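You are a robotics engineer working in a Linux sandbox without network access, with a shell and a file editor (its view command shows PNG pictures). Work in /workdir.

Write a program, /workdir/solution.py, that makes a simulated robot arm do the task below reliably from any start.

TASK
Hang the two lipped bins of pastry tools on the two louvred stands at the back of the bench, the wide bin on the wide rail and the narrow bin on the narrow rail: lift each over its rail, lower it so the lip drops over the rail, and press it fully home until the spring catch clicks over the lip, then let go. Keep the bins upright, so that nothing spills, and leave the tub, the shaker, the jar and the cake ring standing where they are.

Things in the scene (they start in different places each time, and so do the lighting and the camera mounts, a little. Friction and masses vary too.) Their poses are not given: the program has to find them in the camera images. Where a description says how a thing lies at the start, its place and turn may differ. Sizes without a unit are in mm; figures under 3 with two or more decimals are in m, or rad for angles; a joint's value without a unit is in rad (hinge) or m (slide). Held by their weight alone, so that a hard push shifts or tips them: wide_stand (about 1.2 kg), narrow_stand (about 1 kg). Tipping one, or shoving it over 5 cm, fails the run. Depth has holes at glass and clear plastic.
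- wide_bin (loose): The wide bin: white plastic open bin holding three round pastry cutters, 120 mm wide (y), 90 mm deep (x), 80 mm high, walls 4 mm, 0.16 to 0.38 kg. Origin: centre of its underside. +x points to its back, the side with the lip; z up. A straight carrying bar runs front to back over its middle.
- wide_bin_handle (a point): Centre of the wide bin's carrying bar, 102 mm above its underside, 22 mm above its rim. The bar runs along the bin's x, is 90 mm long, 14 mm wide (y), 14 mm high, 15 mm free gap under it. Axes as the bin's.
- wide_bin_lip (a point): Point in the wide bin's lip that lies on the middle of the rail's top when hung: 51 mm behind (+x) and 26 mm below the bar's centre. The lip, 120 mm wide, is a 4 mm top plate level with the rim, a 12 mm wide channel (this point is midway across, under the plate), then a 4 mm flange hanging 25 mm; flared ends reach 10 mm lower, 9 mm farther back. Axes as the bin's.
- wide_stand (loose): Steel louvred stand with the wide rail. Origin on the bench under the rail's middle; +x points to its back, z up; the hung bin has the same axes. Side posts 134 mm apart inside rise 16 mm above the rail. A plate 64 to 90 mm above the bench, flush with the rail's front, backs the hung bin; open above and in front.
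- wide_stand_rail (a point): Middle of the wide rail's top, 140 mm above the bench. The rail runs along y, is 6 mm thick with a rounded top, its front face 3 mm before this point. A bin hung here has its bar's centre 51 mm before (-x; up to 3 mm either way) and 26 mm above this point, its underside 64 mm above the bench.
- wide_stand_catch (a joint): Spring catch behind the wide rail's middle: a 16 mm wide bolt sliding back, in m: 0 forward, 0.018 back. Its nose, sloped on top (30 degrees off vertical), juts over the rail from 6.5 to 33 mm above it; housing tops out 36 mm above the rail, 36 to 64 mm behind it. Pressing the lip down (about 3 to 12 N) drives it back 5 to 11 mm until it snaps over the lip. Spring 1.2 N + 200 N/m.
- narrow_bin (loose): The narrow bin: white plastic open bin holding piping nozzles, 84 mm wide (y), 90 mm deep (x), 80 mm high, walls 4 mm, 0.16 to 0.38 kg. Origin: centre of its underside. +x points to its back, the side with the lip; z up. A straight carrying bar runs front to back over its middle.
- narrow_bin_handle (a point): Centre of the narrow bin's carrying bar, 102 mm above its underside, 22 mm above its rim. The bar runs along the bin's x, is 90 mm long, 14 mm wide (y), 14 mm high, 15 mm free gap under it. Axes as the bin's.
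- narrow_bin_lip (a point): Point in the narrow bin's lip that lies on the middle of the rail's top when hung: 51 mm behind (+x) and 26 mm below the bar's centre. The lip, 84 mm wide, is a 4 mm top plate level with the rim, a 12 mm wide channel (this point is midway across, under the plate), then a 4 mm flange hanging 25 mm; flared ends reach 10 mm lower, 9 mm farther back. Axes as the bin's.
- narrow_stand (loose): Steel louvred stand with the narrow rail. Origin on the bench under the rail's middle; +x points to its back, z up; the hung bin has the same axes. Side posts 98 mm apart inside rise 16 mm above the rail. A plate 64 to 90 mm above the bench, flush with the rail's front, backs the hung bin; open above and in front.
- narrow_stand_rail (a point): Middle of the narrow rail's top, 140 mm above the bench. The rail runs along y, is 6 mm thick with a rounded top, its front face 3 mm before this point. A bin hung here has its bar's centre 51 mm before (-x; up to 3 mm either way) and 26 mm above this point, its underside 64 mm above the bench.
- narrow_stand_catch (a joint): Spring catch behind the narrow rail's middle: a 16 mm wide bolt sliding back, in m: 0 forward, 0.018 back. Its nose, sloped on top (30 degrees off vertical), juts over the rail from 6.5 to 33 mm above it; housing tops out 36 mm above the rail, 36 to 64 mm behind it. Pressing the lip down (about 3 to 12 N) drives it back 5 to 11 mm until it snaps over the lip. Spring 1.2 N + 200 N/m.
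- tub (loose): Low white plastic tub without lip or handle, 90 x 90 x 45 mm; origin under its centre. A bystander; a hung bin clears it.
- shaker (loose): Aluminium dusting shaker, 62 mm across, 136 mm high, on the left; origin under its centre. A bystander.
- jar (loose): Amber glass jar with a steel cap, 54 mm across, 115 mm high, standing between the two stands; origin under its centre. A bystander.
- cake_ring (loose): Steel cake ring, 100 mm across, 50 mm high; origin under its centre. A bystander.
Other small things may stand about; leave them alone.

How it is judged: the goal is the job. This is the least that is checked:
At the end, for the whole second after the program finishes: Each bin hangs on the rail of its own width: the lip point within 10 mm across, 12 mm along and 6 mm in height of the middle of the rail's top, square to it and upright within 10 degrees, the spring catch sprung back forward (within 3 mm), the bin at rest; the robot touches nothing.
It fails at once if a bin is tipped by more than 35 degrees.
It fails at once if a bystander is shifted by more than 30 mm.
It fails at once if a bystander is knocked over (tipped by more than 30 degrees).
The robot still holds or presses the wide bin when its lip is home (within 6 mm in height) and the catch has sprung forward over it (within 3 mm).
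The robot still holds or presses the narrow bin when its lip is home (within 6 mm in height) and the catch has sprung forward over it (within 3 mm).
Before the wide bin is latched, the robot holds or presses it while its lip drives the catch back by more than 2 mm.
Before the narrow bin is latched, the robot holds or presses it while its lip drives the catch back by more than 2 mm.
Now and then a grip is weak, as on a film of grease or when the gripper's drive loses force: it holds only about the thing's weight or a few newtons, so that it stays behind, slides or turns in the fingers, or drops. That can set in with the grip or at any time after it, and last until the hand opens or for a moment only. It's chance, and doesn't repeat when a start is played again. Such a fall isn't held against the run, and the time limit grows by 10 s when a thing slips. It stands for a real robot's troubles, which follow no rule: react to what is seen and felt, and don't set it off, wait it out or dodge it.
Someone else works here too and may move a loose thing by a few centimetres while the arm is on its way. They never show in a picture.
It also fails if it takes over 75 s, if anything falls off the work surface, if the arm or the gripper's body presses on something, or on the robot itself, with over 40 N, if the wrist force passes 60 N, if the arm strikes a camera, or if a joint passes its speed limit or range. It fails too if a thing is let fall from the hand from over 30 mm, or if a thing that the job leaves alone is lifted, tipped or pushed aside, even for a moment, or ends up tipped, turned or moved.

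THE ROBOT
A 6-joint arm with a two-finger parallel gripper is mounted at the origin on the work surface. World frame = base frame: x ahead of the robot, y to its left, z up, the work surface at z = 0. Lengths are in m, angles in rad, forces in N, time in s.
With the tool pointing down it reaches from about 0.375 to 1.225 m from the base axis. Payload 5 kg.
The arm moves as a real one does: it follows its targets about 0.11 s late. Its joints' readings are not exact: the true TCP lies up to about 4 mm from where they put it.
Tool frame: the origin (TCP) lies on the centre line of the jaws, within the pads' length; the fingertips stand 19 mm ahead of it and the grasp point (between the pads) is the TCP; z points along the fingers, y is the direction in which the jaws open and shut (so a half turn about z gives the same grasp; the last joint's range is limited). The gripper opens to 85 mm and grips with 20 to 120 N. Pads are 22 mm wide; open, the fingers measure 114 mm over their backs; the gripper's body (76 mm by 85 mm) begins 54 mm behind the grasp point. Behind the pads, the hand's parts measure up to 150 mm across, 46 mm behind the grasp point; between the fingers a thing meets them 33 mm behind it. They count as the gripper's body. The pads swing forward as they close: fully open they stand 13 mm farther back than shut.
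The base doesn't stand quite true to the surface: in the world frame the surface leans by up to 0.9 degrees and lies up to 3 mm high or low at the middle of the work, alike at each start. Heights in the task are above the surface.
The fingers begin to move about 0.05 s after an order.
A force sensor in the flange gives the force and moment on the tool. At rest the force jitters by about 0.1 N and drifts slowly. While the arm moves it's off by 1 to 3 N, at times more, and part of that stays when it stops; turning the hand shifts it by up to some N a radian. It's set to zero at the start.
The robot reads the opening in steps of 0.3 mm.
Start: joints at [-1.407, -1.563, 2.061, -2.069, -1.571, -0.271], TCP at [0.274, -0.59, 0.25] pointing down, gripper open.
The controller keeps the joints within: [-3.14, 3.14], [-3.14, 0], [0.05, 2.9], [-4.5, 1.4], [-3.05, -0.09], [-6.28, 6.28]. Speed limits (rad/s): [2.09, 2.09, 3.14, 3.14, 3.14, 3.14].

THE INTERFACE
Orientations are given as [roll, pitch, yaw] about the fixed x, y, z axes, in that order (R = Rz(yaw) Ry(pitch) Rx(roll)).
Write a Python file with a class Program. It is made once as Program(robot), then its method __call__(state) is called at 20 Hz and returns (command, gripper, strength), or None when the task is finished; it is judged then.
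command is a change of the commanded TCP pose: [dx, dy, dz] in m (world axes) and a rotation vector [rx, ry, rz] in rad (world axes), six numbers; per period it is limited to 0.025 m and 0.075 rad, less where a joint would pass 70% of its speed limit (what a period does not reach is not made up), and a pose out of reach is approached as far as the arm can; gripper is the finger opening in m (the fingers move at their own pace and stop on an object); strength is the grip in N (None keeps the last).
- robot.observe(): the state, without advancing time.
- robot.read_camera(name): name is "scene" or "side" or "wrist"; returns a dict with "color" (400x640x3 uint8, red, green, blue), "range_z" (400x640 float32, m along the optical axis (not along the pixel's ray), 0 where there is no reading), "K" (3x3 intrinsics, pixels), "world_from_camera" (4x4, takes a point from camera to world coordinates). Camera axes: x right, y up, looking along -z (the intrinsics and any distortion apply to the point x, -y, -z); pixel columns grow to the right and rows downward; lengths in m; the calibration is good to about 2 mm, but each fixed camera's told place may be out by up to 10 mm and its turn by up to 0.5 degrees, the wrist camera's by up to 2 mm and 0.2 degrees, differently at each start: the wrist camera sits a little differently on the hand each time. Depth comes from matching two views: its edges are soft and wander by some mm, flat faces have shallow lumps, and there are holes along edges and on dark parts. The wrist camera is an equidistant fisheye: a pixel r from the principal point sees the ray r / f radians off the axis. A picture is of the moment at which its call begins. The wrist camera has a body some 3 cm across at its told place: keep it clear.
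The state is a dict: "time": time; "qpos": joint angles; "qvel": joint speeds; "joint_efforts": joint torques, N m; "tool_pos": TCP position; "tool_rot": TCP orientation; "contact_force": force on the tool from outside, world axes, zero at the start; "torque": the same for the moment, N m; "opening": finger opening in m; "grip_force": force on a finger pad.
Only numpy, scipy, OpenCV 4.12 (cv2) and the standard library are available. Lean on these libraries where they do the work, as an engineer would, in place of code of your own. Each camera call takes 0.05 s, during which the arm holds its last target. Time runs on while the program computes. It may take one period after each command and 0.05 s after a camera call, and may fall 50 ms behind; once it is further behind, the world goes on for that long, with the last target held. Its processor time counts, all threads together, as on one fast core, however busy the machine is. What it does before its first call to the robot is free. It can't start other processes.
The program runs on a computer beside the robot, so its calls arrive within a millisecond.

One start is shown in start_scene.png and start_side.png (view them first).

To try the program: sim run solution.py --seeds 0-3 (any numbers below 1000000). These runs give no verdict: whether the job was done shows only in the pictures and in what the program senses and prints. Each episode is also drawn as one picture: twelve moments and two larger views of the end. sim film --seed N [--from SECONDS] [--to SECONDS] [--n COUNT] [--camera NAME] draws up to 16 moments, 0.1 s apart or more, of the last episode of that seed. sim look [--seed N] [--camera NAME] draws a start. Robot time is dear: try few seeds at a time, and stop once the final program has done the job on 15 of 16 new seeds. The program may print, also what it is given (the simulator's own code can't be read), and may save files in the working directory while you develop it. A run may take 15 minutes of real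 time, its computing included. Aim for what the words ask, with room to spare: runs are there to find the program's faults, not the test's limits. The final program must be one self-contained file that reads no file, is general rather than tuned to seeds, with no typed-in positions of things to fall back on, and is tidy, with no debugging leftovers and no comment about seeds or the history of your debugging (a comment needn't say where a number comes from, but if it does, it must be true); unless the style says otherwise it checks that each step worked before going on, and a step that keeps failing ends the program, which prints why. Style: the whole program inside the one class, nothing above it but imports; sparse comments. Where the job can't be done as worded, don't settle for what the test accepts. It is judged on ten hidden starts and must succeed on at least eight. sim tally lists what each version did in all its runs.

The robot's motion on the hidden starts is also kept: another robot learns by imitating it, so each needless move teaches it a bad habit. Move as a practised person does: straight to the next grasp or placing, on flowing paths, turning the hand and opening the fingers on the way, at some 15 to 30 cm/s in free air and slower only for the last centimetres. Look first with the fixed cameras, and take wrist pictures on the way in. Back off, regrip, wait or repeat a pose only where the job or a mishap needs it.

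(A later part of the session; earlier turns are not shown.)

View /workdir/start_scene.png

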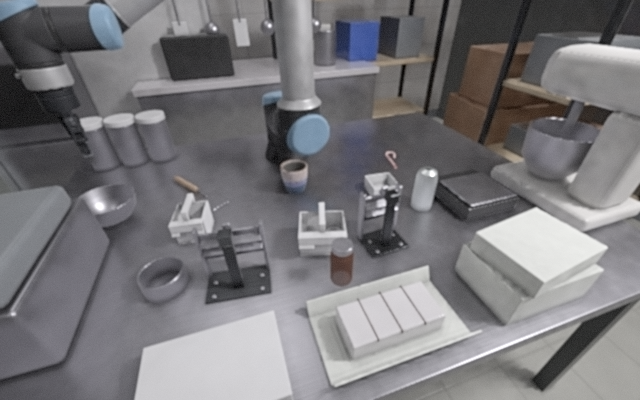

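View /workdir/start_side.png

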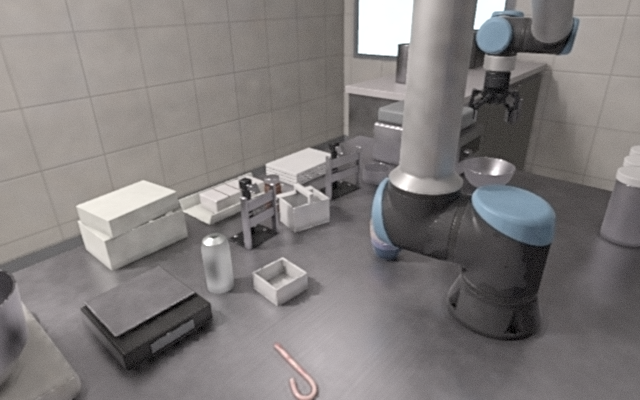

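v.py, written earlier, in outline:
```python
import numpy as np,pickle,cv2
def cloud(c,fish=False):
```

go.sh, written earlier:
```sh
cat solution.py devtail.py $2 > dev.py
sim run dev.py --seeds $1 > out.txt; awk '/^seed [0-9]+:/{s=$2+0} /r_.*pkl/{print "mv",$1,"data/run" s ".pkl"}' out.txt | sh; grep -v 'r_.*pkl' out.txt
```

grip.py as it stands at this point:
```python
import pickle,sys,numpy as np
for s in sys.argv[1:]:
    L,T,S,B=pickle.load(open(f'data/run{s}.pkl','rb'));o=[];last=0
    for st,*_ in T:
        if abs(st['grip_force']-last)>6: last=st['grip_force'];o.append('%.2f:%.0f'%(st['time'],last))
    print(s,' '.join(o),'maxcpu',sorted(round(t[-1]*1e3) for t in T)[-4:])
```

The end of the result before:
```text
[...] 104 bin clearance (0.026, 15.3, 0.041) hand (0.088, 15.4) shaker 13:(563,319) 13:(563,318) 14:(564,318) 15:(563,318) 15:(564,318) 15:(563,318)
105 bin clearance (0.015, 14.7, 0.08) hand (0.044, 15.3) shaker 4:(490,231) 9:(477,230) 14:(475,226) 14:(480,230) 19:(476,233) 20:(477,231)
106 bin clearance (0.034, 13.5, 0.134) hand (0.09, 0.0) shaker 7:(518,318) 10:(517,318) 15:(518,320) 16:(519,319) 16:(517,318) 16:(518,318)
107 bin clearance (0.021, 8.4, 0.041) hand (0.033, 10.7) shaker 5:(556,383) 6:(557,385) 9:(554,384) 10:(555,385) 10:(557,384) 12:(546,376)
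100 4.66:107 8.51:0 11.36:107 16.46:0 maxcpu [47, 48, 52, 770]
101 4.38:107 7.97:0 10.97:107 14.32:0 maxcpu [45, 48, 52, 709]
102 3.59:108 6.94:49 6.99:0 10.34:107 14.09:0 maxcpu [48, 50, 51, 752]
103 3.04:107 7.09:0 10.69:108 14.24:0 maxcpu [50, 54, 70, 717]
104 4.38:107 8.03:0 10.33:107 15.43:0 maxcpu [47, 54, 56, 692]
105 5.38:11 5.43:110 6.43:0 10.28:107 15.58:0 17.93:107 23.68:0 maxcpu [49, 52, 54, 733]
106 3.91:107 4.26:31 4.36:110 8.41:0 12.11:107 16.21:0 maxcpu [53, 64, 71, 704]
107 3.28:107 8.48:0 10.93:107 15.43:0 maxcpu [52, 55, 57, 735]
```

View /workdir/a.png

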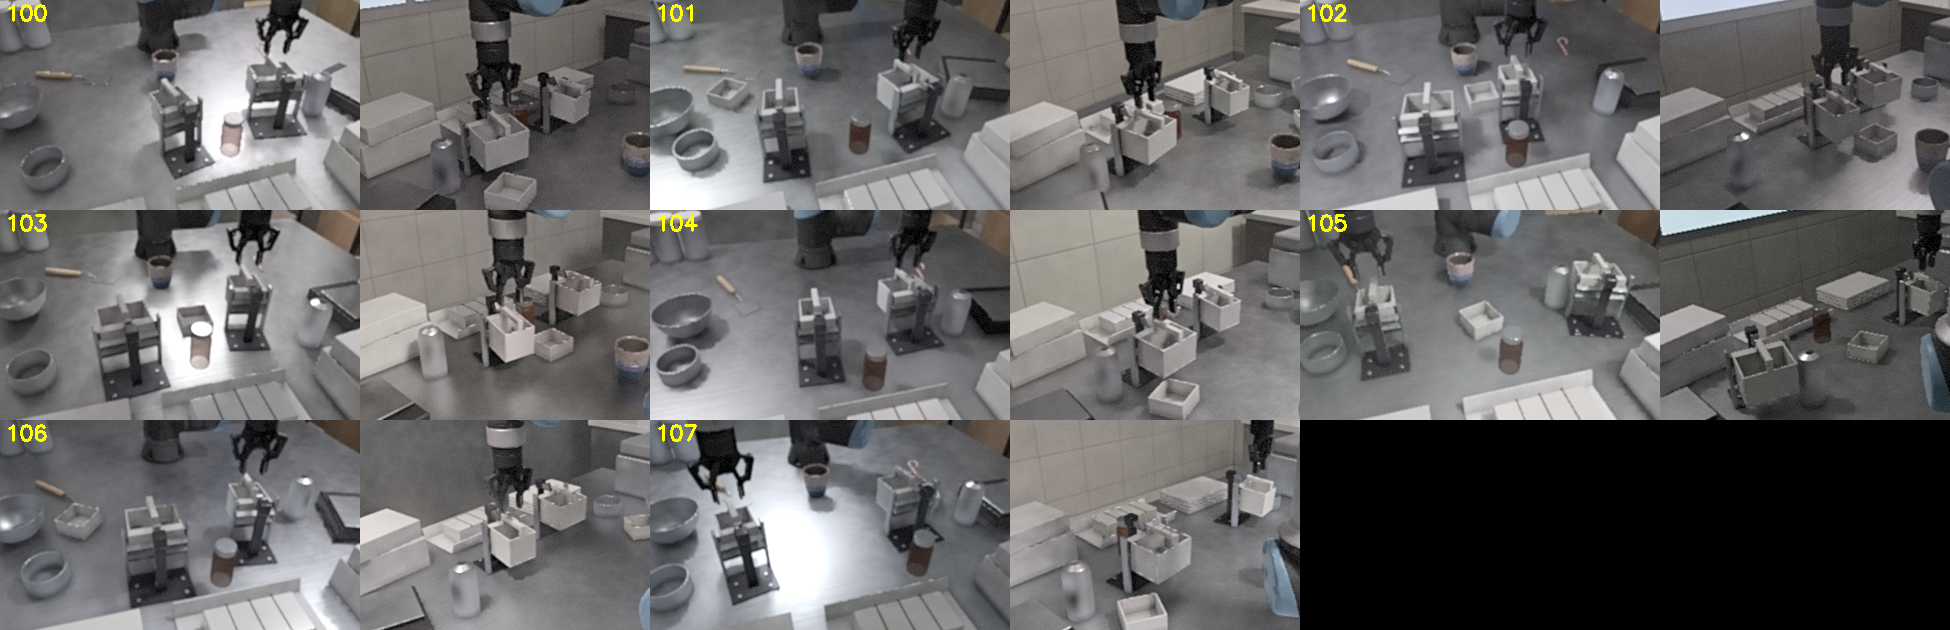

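```bash
cd /workdir; cat > path.py <<'E'
import pickle,sys,numpy as np,cv2
R=[]
for s in sys.argv[1:]:
    L,T,S,B=pickle.load(open(f'data/run{s}.pkl','rb'));H=np.array([t[1] for t in T]);t=np.array([t[0]['time'] for t in T]);g=np.array([x[0]['grip_force']>5 for x in T])
    v=np.r_[0,np.linalg.norm(np.diff(H[:,:3],axis=0),axis=1)/np.diff(t)];im=np.full((220,1700,3),255,np.uint8);F=np.array([x[0]['contact_force'] for x in T]);k=np.linalg.norm(F,axis=1).argmax();print(s,t[k].round(1),T[k][4],F[k].round(1))
    for i in range(1,len(t)):
        c=(0,0,255) if g[i] else (200,0,0)
        for f,cc in((lambda j:(220-H[j,1]*400,320-H[j,0]*400),c),(lambda j:(480+t[j]*50,260-H[j,2]*800),c),(lambda j:(480+t[j]*50,218-v[j]*200),(0,150,0))):
            cv2.line(im,tuple(map(int,f(i-1))),tuple(map(int,f(i))),cc,1,cv2.LINE_AA)
    cv2.putText(im,s,(3,15),0,.5,0);im[-1]=0;R.append(im)
cv2.imwrite('b.png',np.vstack(R))
E
python3 path.py $(seq 100 107)
```

View /workdir/b.png

```text
100 8.5 _advance_hang_release [-1.3  4.2 17.4]
101 14.3 _advance_hang_release [-11.9  -6.7  26.8]
102 14.0 _advance_hang_release [-4.1  0.1 15.8]
103 7.0 _advance_hang_release [-5.7  4.4 17.1]
104 15.4 _advance_hang_release [-6.2  2.5 19.1]
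105 23.6 _advance_hang_release [-10.6  -0.4  18.5]
106 8.4 _advance_hang_release [-7.6 -1.8 17.5]
107 8.4 _advance_hang_release [-4.   3.6 19.6]
```

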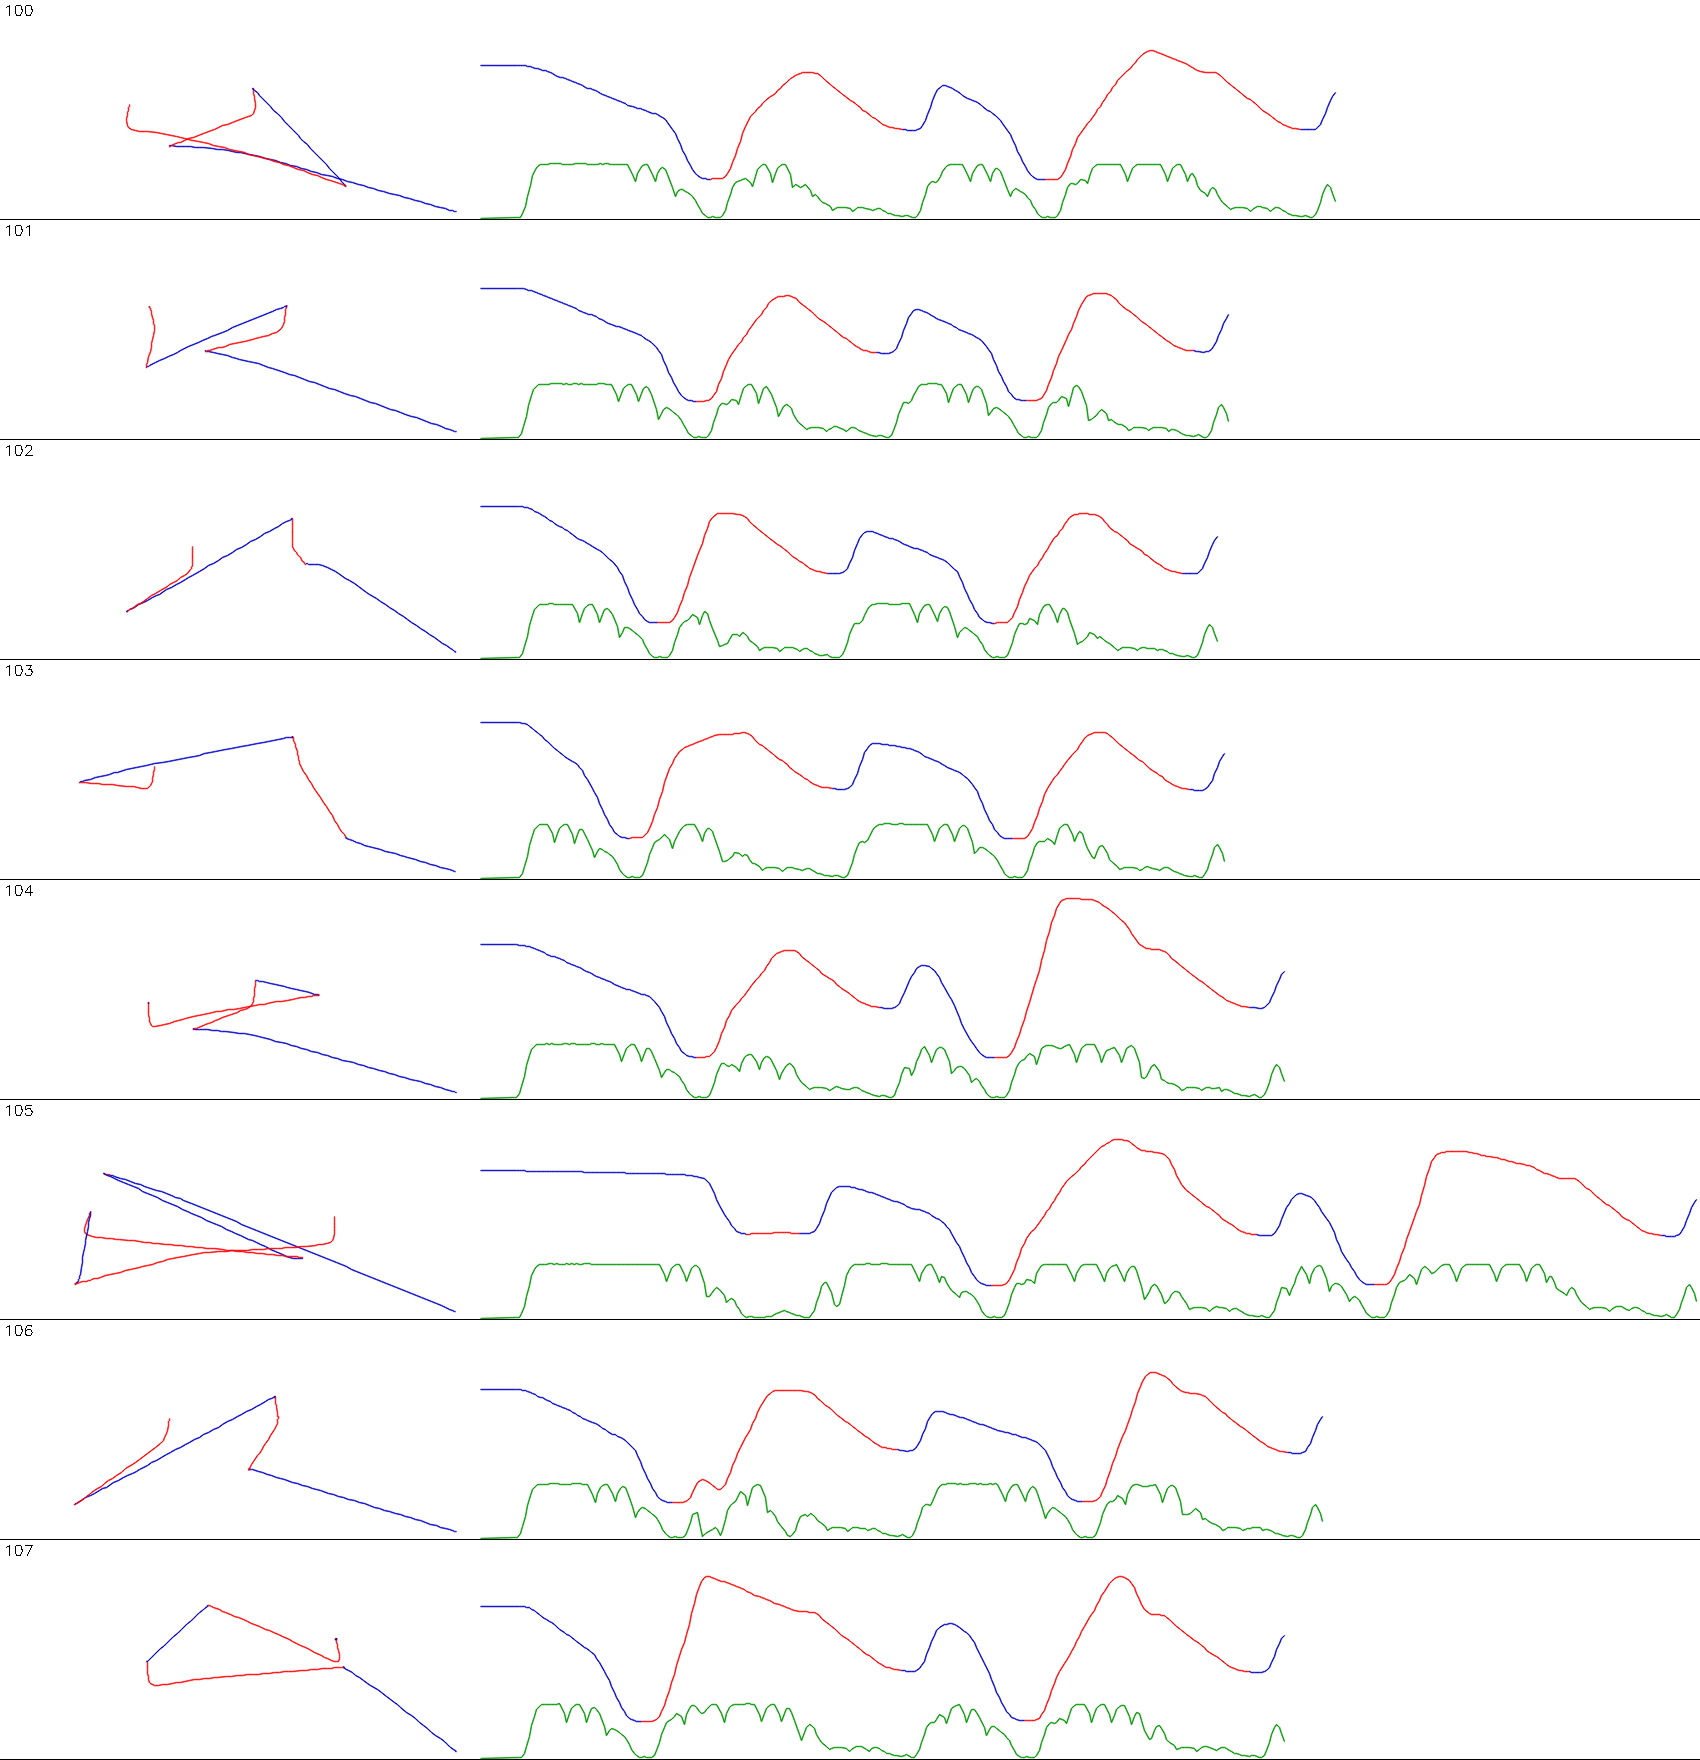

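```bash
cd /workdir; sh go.sh 108-115 | grep -v drawn; python3 by.py $(seq 108 115); python3 clr.py $(seq 108 115); python3 grip.py $(seq 108 115)
```

View /workdir/a.png

```text
seed 108: ran (16.52 s, 0.62 s of it while the program computed)
  peaks (forces smoothed over 0.04 s; joint_speed as a share of its limit): {'wrist_N': 16.73, 'joint_speed': 0.27}; upsets: ['wide_bin was moved 27 mm at 1.4 s']
  printed:
    7.32 catch -0.7 lip [-3.6 -0.4 -0.2 | 0.5 -4.9 0.2] inhand [7.2 0.4 -101.2 | 0.8 -5.2 -0.3]
    14.52 catch -0.9 lip [-3.6 -0.3 -0.0 | 0.2 -4.7 -0.2] inhand [7.0 -0.1 -101.2 | 0.2 -4.5 -0.3]
    END 15.1 [True, True]
seed 109: ran (20.11 s, 0.61 s of it while the program computed)
  peaks (forces smoothed over 0.04 s; joint_speed as a share of its limit): {'wrist_N': 16.89, 'joint_speed': 0.32}
  printed:
    9.86 catch -0.8 lip [-3.5 -1.0 -0.1 | 0.0 -5.0 0.3] inhand [6.8 -3.2 -101.3 | -0.3 -4.9 -0.2]
    18.11 catch -0.7 lip [-3.4 -0.4 0.2 | -0.1 -4.9 0.3] inhand [7.1 -2.2 -101.2 | 0.0 -5.1 0.0]
    END 18.7 [True, True]
seed 110: ran (18.32 s, 0.57 s of it while the program computed)
  peaks (forces smoothed over 0.04 s; joint_speed as a share of its limit): {'wrist_N': 15.57, 'joint_speed': 0.32}
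  printed:
    9.72 catch -0.7 lip [-3.6 0.4 0.1 | 0.6 -4.7 0.9] inhand [6.3 0.8 -100.9 | 0.8 -4.5 0.0]
    16.32 catch -0.6 lip [-3.5 0.1 -0.1 | 0.7 -4.7 -0.1] inhand [6.9 1.4 -100.9 | 1.3 -4.5 -0.6]
    END 16.9 [True, True]
seed 111: ran (15.21 s, 0.61 s of it while the program computed)
  peaks (forces smoothed over 0.04 s; joint_speed as a share of its limit): {'wrist_N': 16.18, 'joint_speed': 0.26}
  printed:
    6.81 catch -0.8 lip [-3.7 0.0 0.2 | 0.3 -4.8 0.7] inhand [6.2 -0.4 -101.3 | 0.5 -4.6 0.3]
    13.21 catch -0.9 lip [-3.7 0.1 0.2 | 0.3 -4.5 0.5] inhand [5.6 -0.2 -101.0 | 0.5 -4.1 0.2]
    END 13.8 [True, True]
seed 112: ran (16.47 s, 0.57 s of it while the program computed)
  peaks (forces smoothed over 0.04 s; joint_speed as a share of its limit): {'wrist_N': 20.29, 'joint_speed': 0.3}
  printed:
    6.67 catch -0.6 lip [-3.5 0.1 -0.1 | 0.6 -4.9 0.4] inhand [6.9 -0.2 -101.2 | 1.0 -4.9 0.1]
    14.47 catch -0.4 lip [-3.5 -0.6 -0.0 | 0.3 -4.3 0.6] inhand [9.0 -0.7 -99.2 | 0.8 -4.1 0.3]
    END 15.1 [True, True]
seed 113: ran (16.32 s, 0.47 s of it while the program computed)
  peaks (forces smoothed over 0.04 s; joint_speed as a share of its limit): {'wrist_N': 21.28, 'joint_speed': 0.32}
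  printed:
    8.22 catch -0.5 lip [-3.3 -0.3 0.3 | 0.0 -4.7 0.4] inhand [3.6 0.0 -102.2 | 0.2 -5.0 -0.0]
    14.32 catch -0.5 lip [-3.1 -0.1 0.0 | 0.3 -4.8 0.6] inhand [4.4 -0.6 -99.4 | 0.3 -4.6 0.4]
    END 14.9 [True, True]
seed 114: ran (17.85 s, 0.55 s of it while the program computed)
  peaks (forces smoothed over 0.04 s; joint_speed as a share of its limit): {'wrist_N': 16.47, 'joint_speed': 0.25}
  printed:
    8.75 catch -0.6 lip [-3.3 -0.5 -0.1 | -0.1 -4.7 0.9] inhand [6.8 -0.9 -101.3 | -0.1 -4.7 0.3]
    15.85 catch -0.7 lip [-3.3 -0.3 -0.2 | 0.2 -5.2 0.5] inhand [7.5 -0.6 -101.2 | 0.2 -5.2 -0.0]
    END 16.4 [True, True]
seed 115: ran (17.58 s, 0.63 s of it while the program computed)
  peaks (forces smoothed over 0.04 s; joint_speed as a share of its limit): {'wrist_N': 14.17, 'joint_speed': 0.28}
  printed:
    8.33 catch -0.8 lip [-3.5 -0.1 0.2 | 0.2 -4.5 0.4] inhand [5.6 0.9 -102.0 | 0.7 -4.5 -0.3]
    12.4 s: the wide bin is slipping
    15.58 catch -0.8 lip [-3.4 0.8 0.1 | 0.6 -4.8 0.6] inhand [6.8 0.6 -107.3 | 0.7 -4.8 -0.1]
    END 16.2 [True, True]
8 run
108 bystander shift mm h76:0.0 h94:hidden h152:2.7 h42:4.0 h47:0.0 h135:0.0 h116:0.0
109 bystander shift mm h94:1.0 h158:hidden h77:1.2 h136:hidden h42:0.0 h48:0.0 h118:0.0
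110 bystander shift mm h78:0.0 h96:0.0 h44:hidden h75:0.0 h48:0.0 h137:1.0 h48:0.0 h118:0.0
111 bystander shift mm h77:0.0 h96:1.5 h42:hidden h61:0.0 h49:0.0 h135:1.6 h117:0.0
112 bystander shift mm h75:hidden h94:1.4 h75:hidden h43:0.0 h60:0.0 h136:0.5 h50:hidden h117:0.5
113 bystander shift mm h46:hidden h76:0.0 h135:0.8 h50:0.5 h117:1.4
114 bystander shift mm h23:1.0 h78:1.5 h96:0.0 h44:0.6 h136:3.6 h50:0.7 h117:0.0
115 bystander shift mm h77:0.0 h94:11.8 h42:0.0 h134:0.0 h50:0.0 h117:0.0
108 bin clearance (0.021, 7.2, 0.039) hand (0.091, 0.0) shaker 9:(550,359) 9:(548,358) 13:(550,359) 14:(549,358) 14:(550,359) 15:(550,360)
109 bin clearance (0.016, 16.9, 0.105) hand (0.023, 5.1) shaker 4:(515,374) 4:(514,377) 15:(518,378) 15:(518,379) 15:(516,380) 16:(519,380)
110 bin clearance (0.033, 7.1, 0.134) hand (0.08, 9.8) shaker 4:(543,347) 7:(542,348) 10:(545,348) 10:(544,348) 11:(544,349) 11:(545,347)
111 bin clearance (0.021, 6.7, 0.039) hand (0.082, 9.6) shaker 8:(528,352) 9:(527,351) 12:(527,353) 12:(528,353) 13:(528,353) 13:(529,352)
112 bin clearance (0.048, 11.8, 0.115) hand (0.077, 14.4) shaker 10:(516,319) 12:(523,327) 13:(526,327) 14:(526,327) 14:(526,327) 14:(526,326)
113 bin clearance (0.025, 8.1, 0.122) hand (0.056, 8.1) shaker 5:(539,344) 5:(539,346) 6:(539,347) 7:(539,346) 9:(540,347) 10:(540,346)
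114 bin clearance (0.041, 6.8, 0.121) hand (0.045, 8.7) shaker 5:(573,364) 6:(572,364) 9:(571,364) 10:(571,364) 10:(570,362) 10:(556,370)
115 bin clearance (0.017, 8.2, 0.041) hand (0.076, 8.3) shaker 5:(553,323) 6:(552,324) 8:(552,322) 8:(552,324) 8:(553,323) 9:(553,324)
108 2.97:107 7.27:0 10.67:107 14.47:0 maxcpu [51, 57, 68, 687]
109 5.31:107 9.81:0 12.36:107 18.06:0 maxcpu [53, 57, 60, 693]
110 5.57:107 9.67:0 12.02:107 16.27:0 maxcpu [49, 49, 58, 698]
111 2.86:107 6.76:0 9.76:108 13.16:0 maxcpu [55, 60, 62, 702]
112 3.17:107 6.62:0 10.47:108 13.57:62 13.67:107 14.42:0 maxcpu [53, 56, 61, 713]
113 3.33:107 8.18:0 10.53:107 11.68:84 11.72:74 13.72:68 14.07:74 14.28:0 maxcpu [47, 47, 74, 662]
114 3.80:108 8.70:0 11.15:107 15.80:0 maxcpu [52, 52, 56, 723]
115 3.13:107 8.28:0 10.98:107 12.38:57 12.48:20 12.53:110 15.53:0 maxcpu [47, 48, 48, 743]
```

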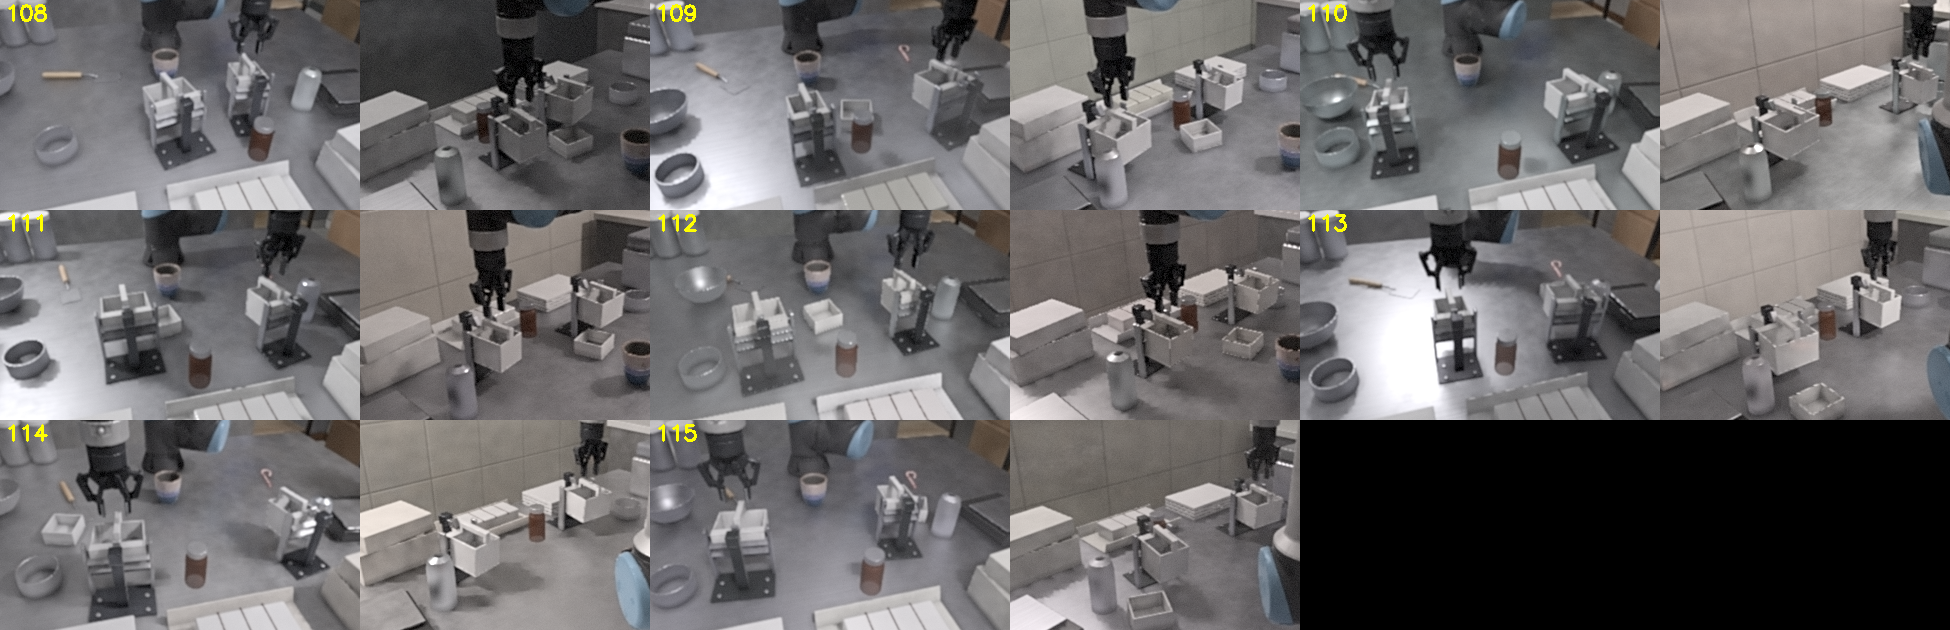

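```bash
cd /workdir; python3 - <<'E'
from v import *
R=[]
for s,k,(u,v) in[(115,0,(303,178)),(114,1,(190,248)),(108,1,(320,232))]:
    L,T,S,B=pickle.load(open(f'data/run{s}.pkl','rb'));a,b=[c[2]['color'][v-40:v+40,u-40:u+40,::-1] for c in(S[k],S[k-2])]
    R.append(np.vstack([a,b,cv2.absdiff(a,b)*2]))
cv2.imwrite('b.png',cv2.resize(np.hstack(R),None,fx=4,fy=4,interpolation=cv2.INTER_CUBIC))
E
sim run solution.py --seeds 116; sim tally
```

View /workdir/b.png

```text
seed 116: ran (20.12 s, 0.57 s of it while the program computed)
  peaks (forces smoothed over 0.04 s; joint_speed as a share of its limit): {'wrist_N': 17.98, 'joint_speed': 0.25}
  printed:
    Shifted the wide stand by 18 mm and 8 degrees: a bystander stood where its bin hangs
seed 116 drawn, picture: /workdir/pics/film_69_116.png
1 run
version 1, grab.py: 6 runs, on seeds 0-5; peak wrist force 0 N, highest fall 0 mm, largest shift of a thing to be left alone 0 mm
version 2, survey.py: 1 runs, on seeds 1; peak wrist force 2 N, highest fall 0 mm, largest shift of a thing to be left alone 0 mm
version 3, grab.py: 24 runs, on seeds 6-29; peak wrist force 0 N, highest fall 0 mm, largest shift of a thing to be left alone 0 mm
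version 4, dev.py: 1 runs, on seeds 0; peak wrist force 15 N, highest fall 0 mm, largest shift of a thing to be left alone 0 mm
version 5, dev.py: 4 runs, on seeds 1-4; peak wrist force 20 N, highest fall 1 mm, largest shift of a thing to be left alone 0 mm
version 6, dev.py: 8 runs, on seeds 5-12; peak wrist force 21 N, highest fall 0 mm, largest shift of a thing to be left alone 0 mm
version 7, dev.py: 3 runs, on seeds 9,12-13; peak wrist force 43 N, highest fall 115 mm, largest shift of a thing to be left alone 6 mm
version 8, dev.py: 2 runs, on seeds 14-15; peak wrist force 25 N, highest fall 4 mm, largest shift of a thing to be left alone 0 mm
version 9, dev.py: 3 runs, on seeds 23-24,28; peak wrist force 18 N, highest fall 0 mm, largest shift of a thing to be left alone 0 mm
version 10, dev.py: 16 runs, on seeds 100-115; peak wrist force 25 N, highest fall 0 mm, largest shift of a thing to be left alone 0 mm
version 11, solution.py as it stands: 1 runs, on seeds 116; peak wrist force 18 N, highest fall 0 mm, largest shift of a thing to be left alone 0 mm
```

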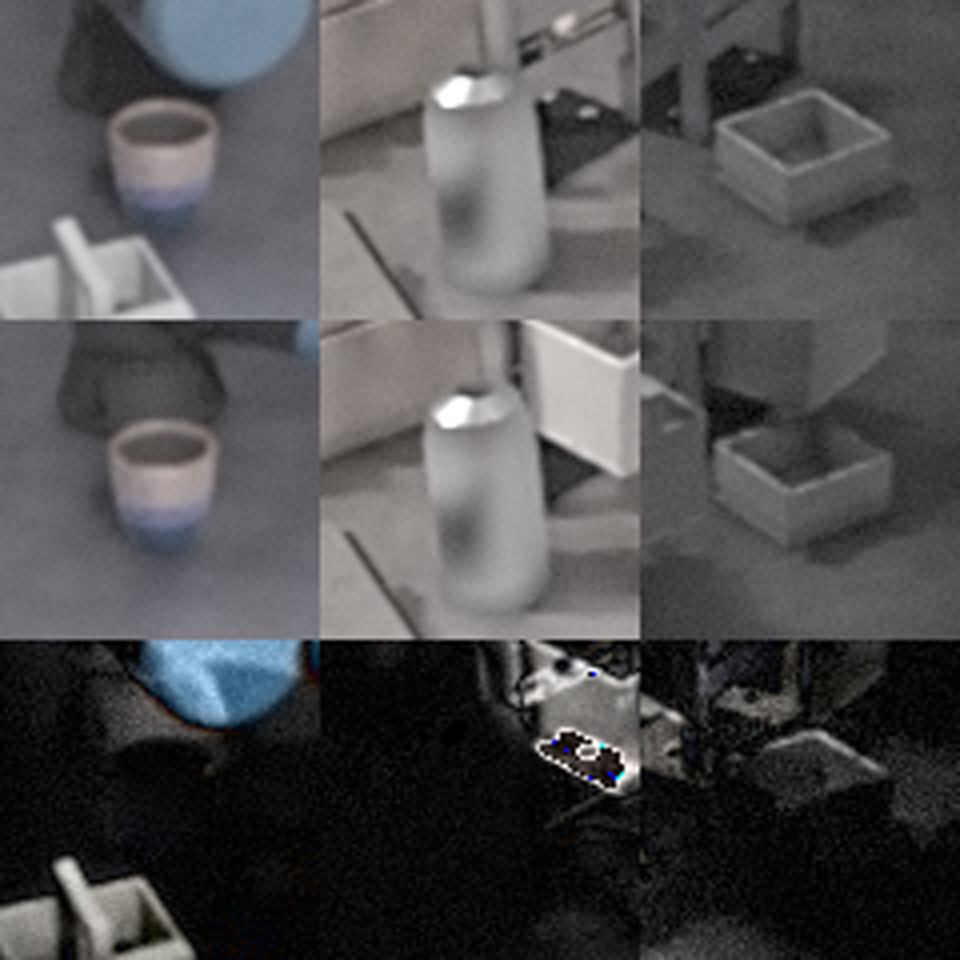

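View /workdir/pics/film_69_116.png

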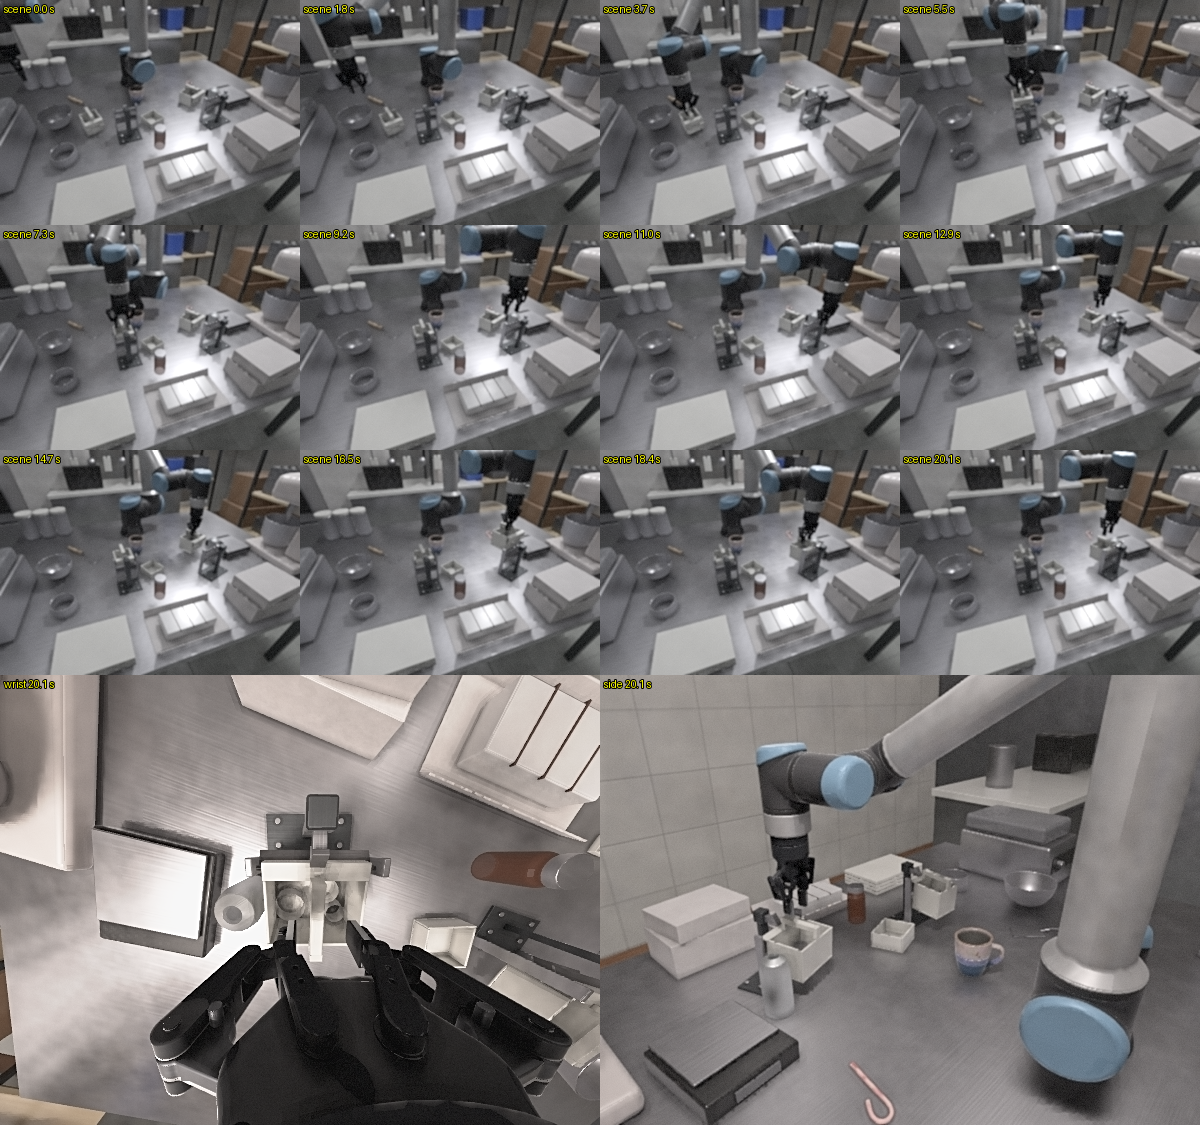

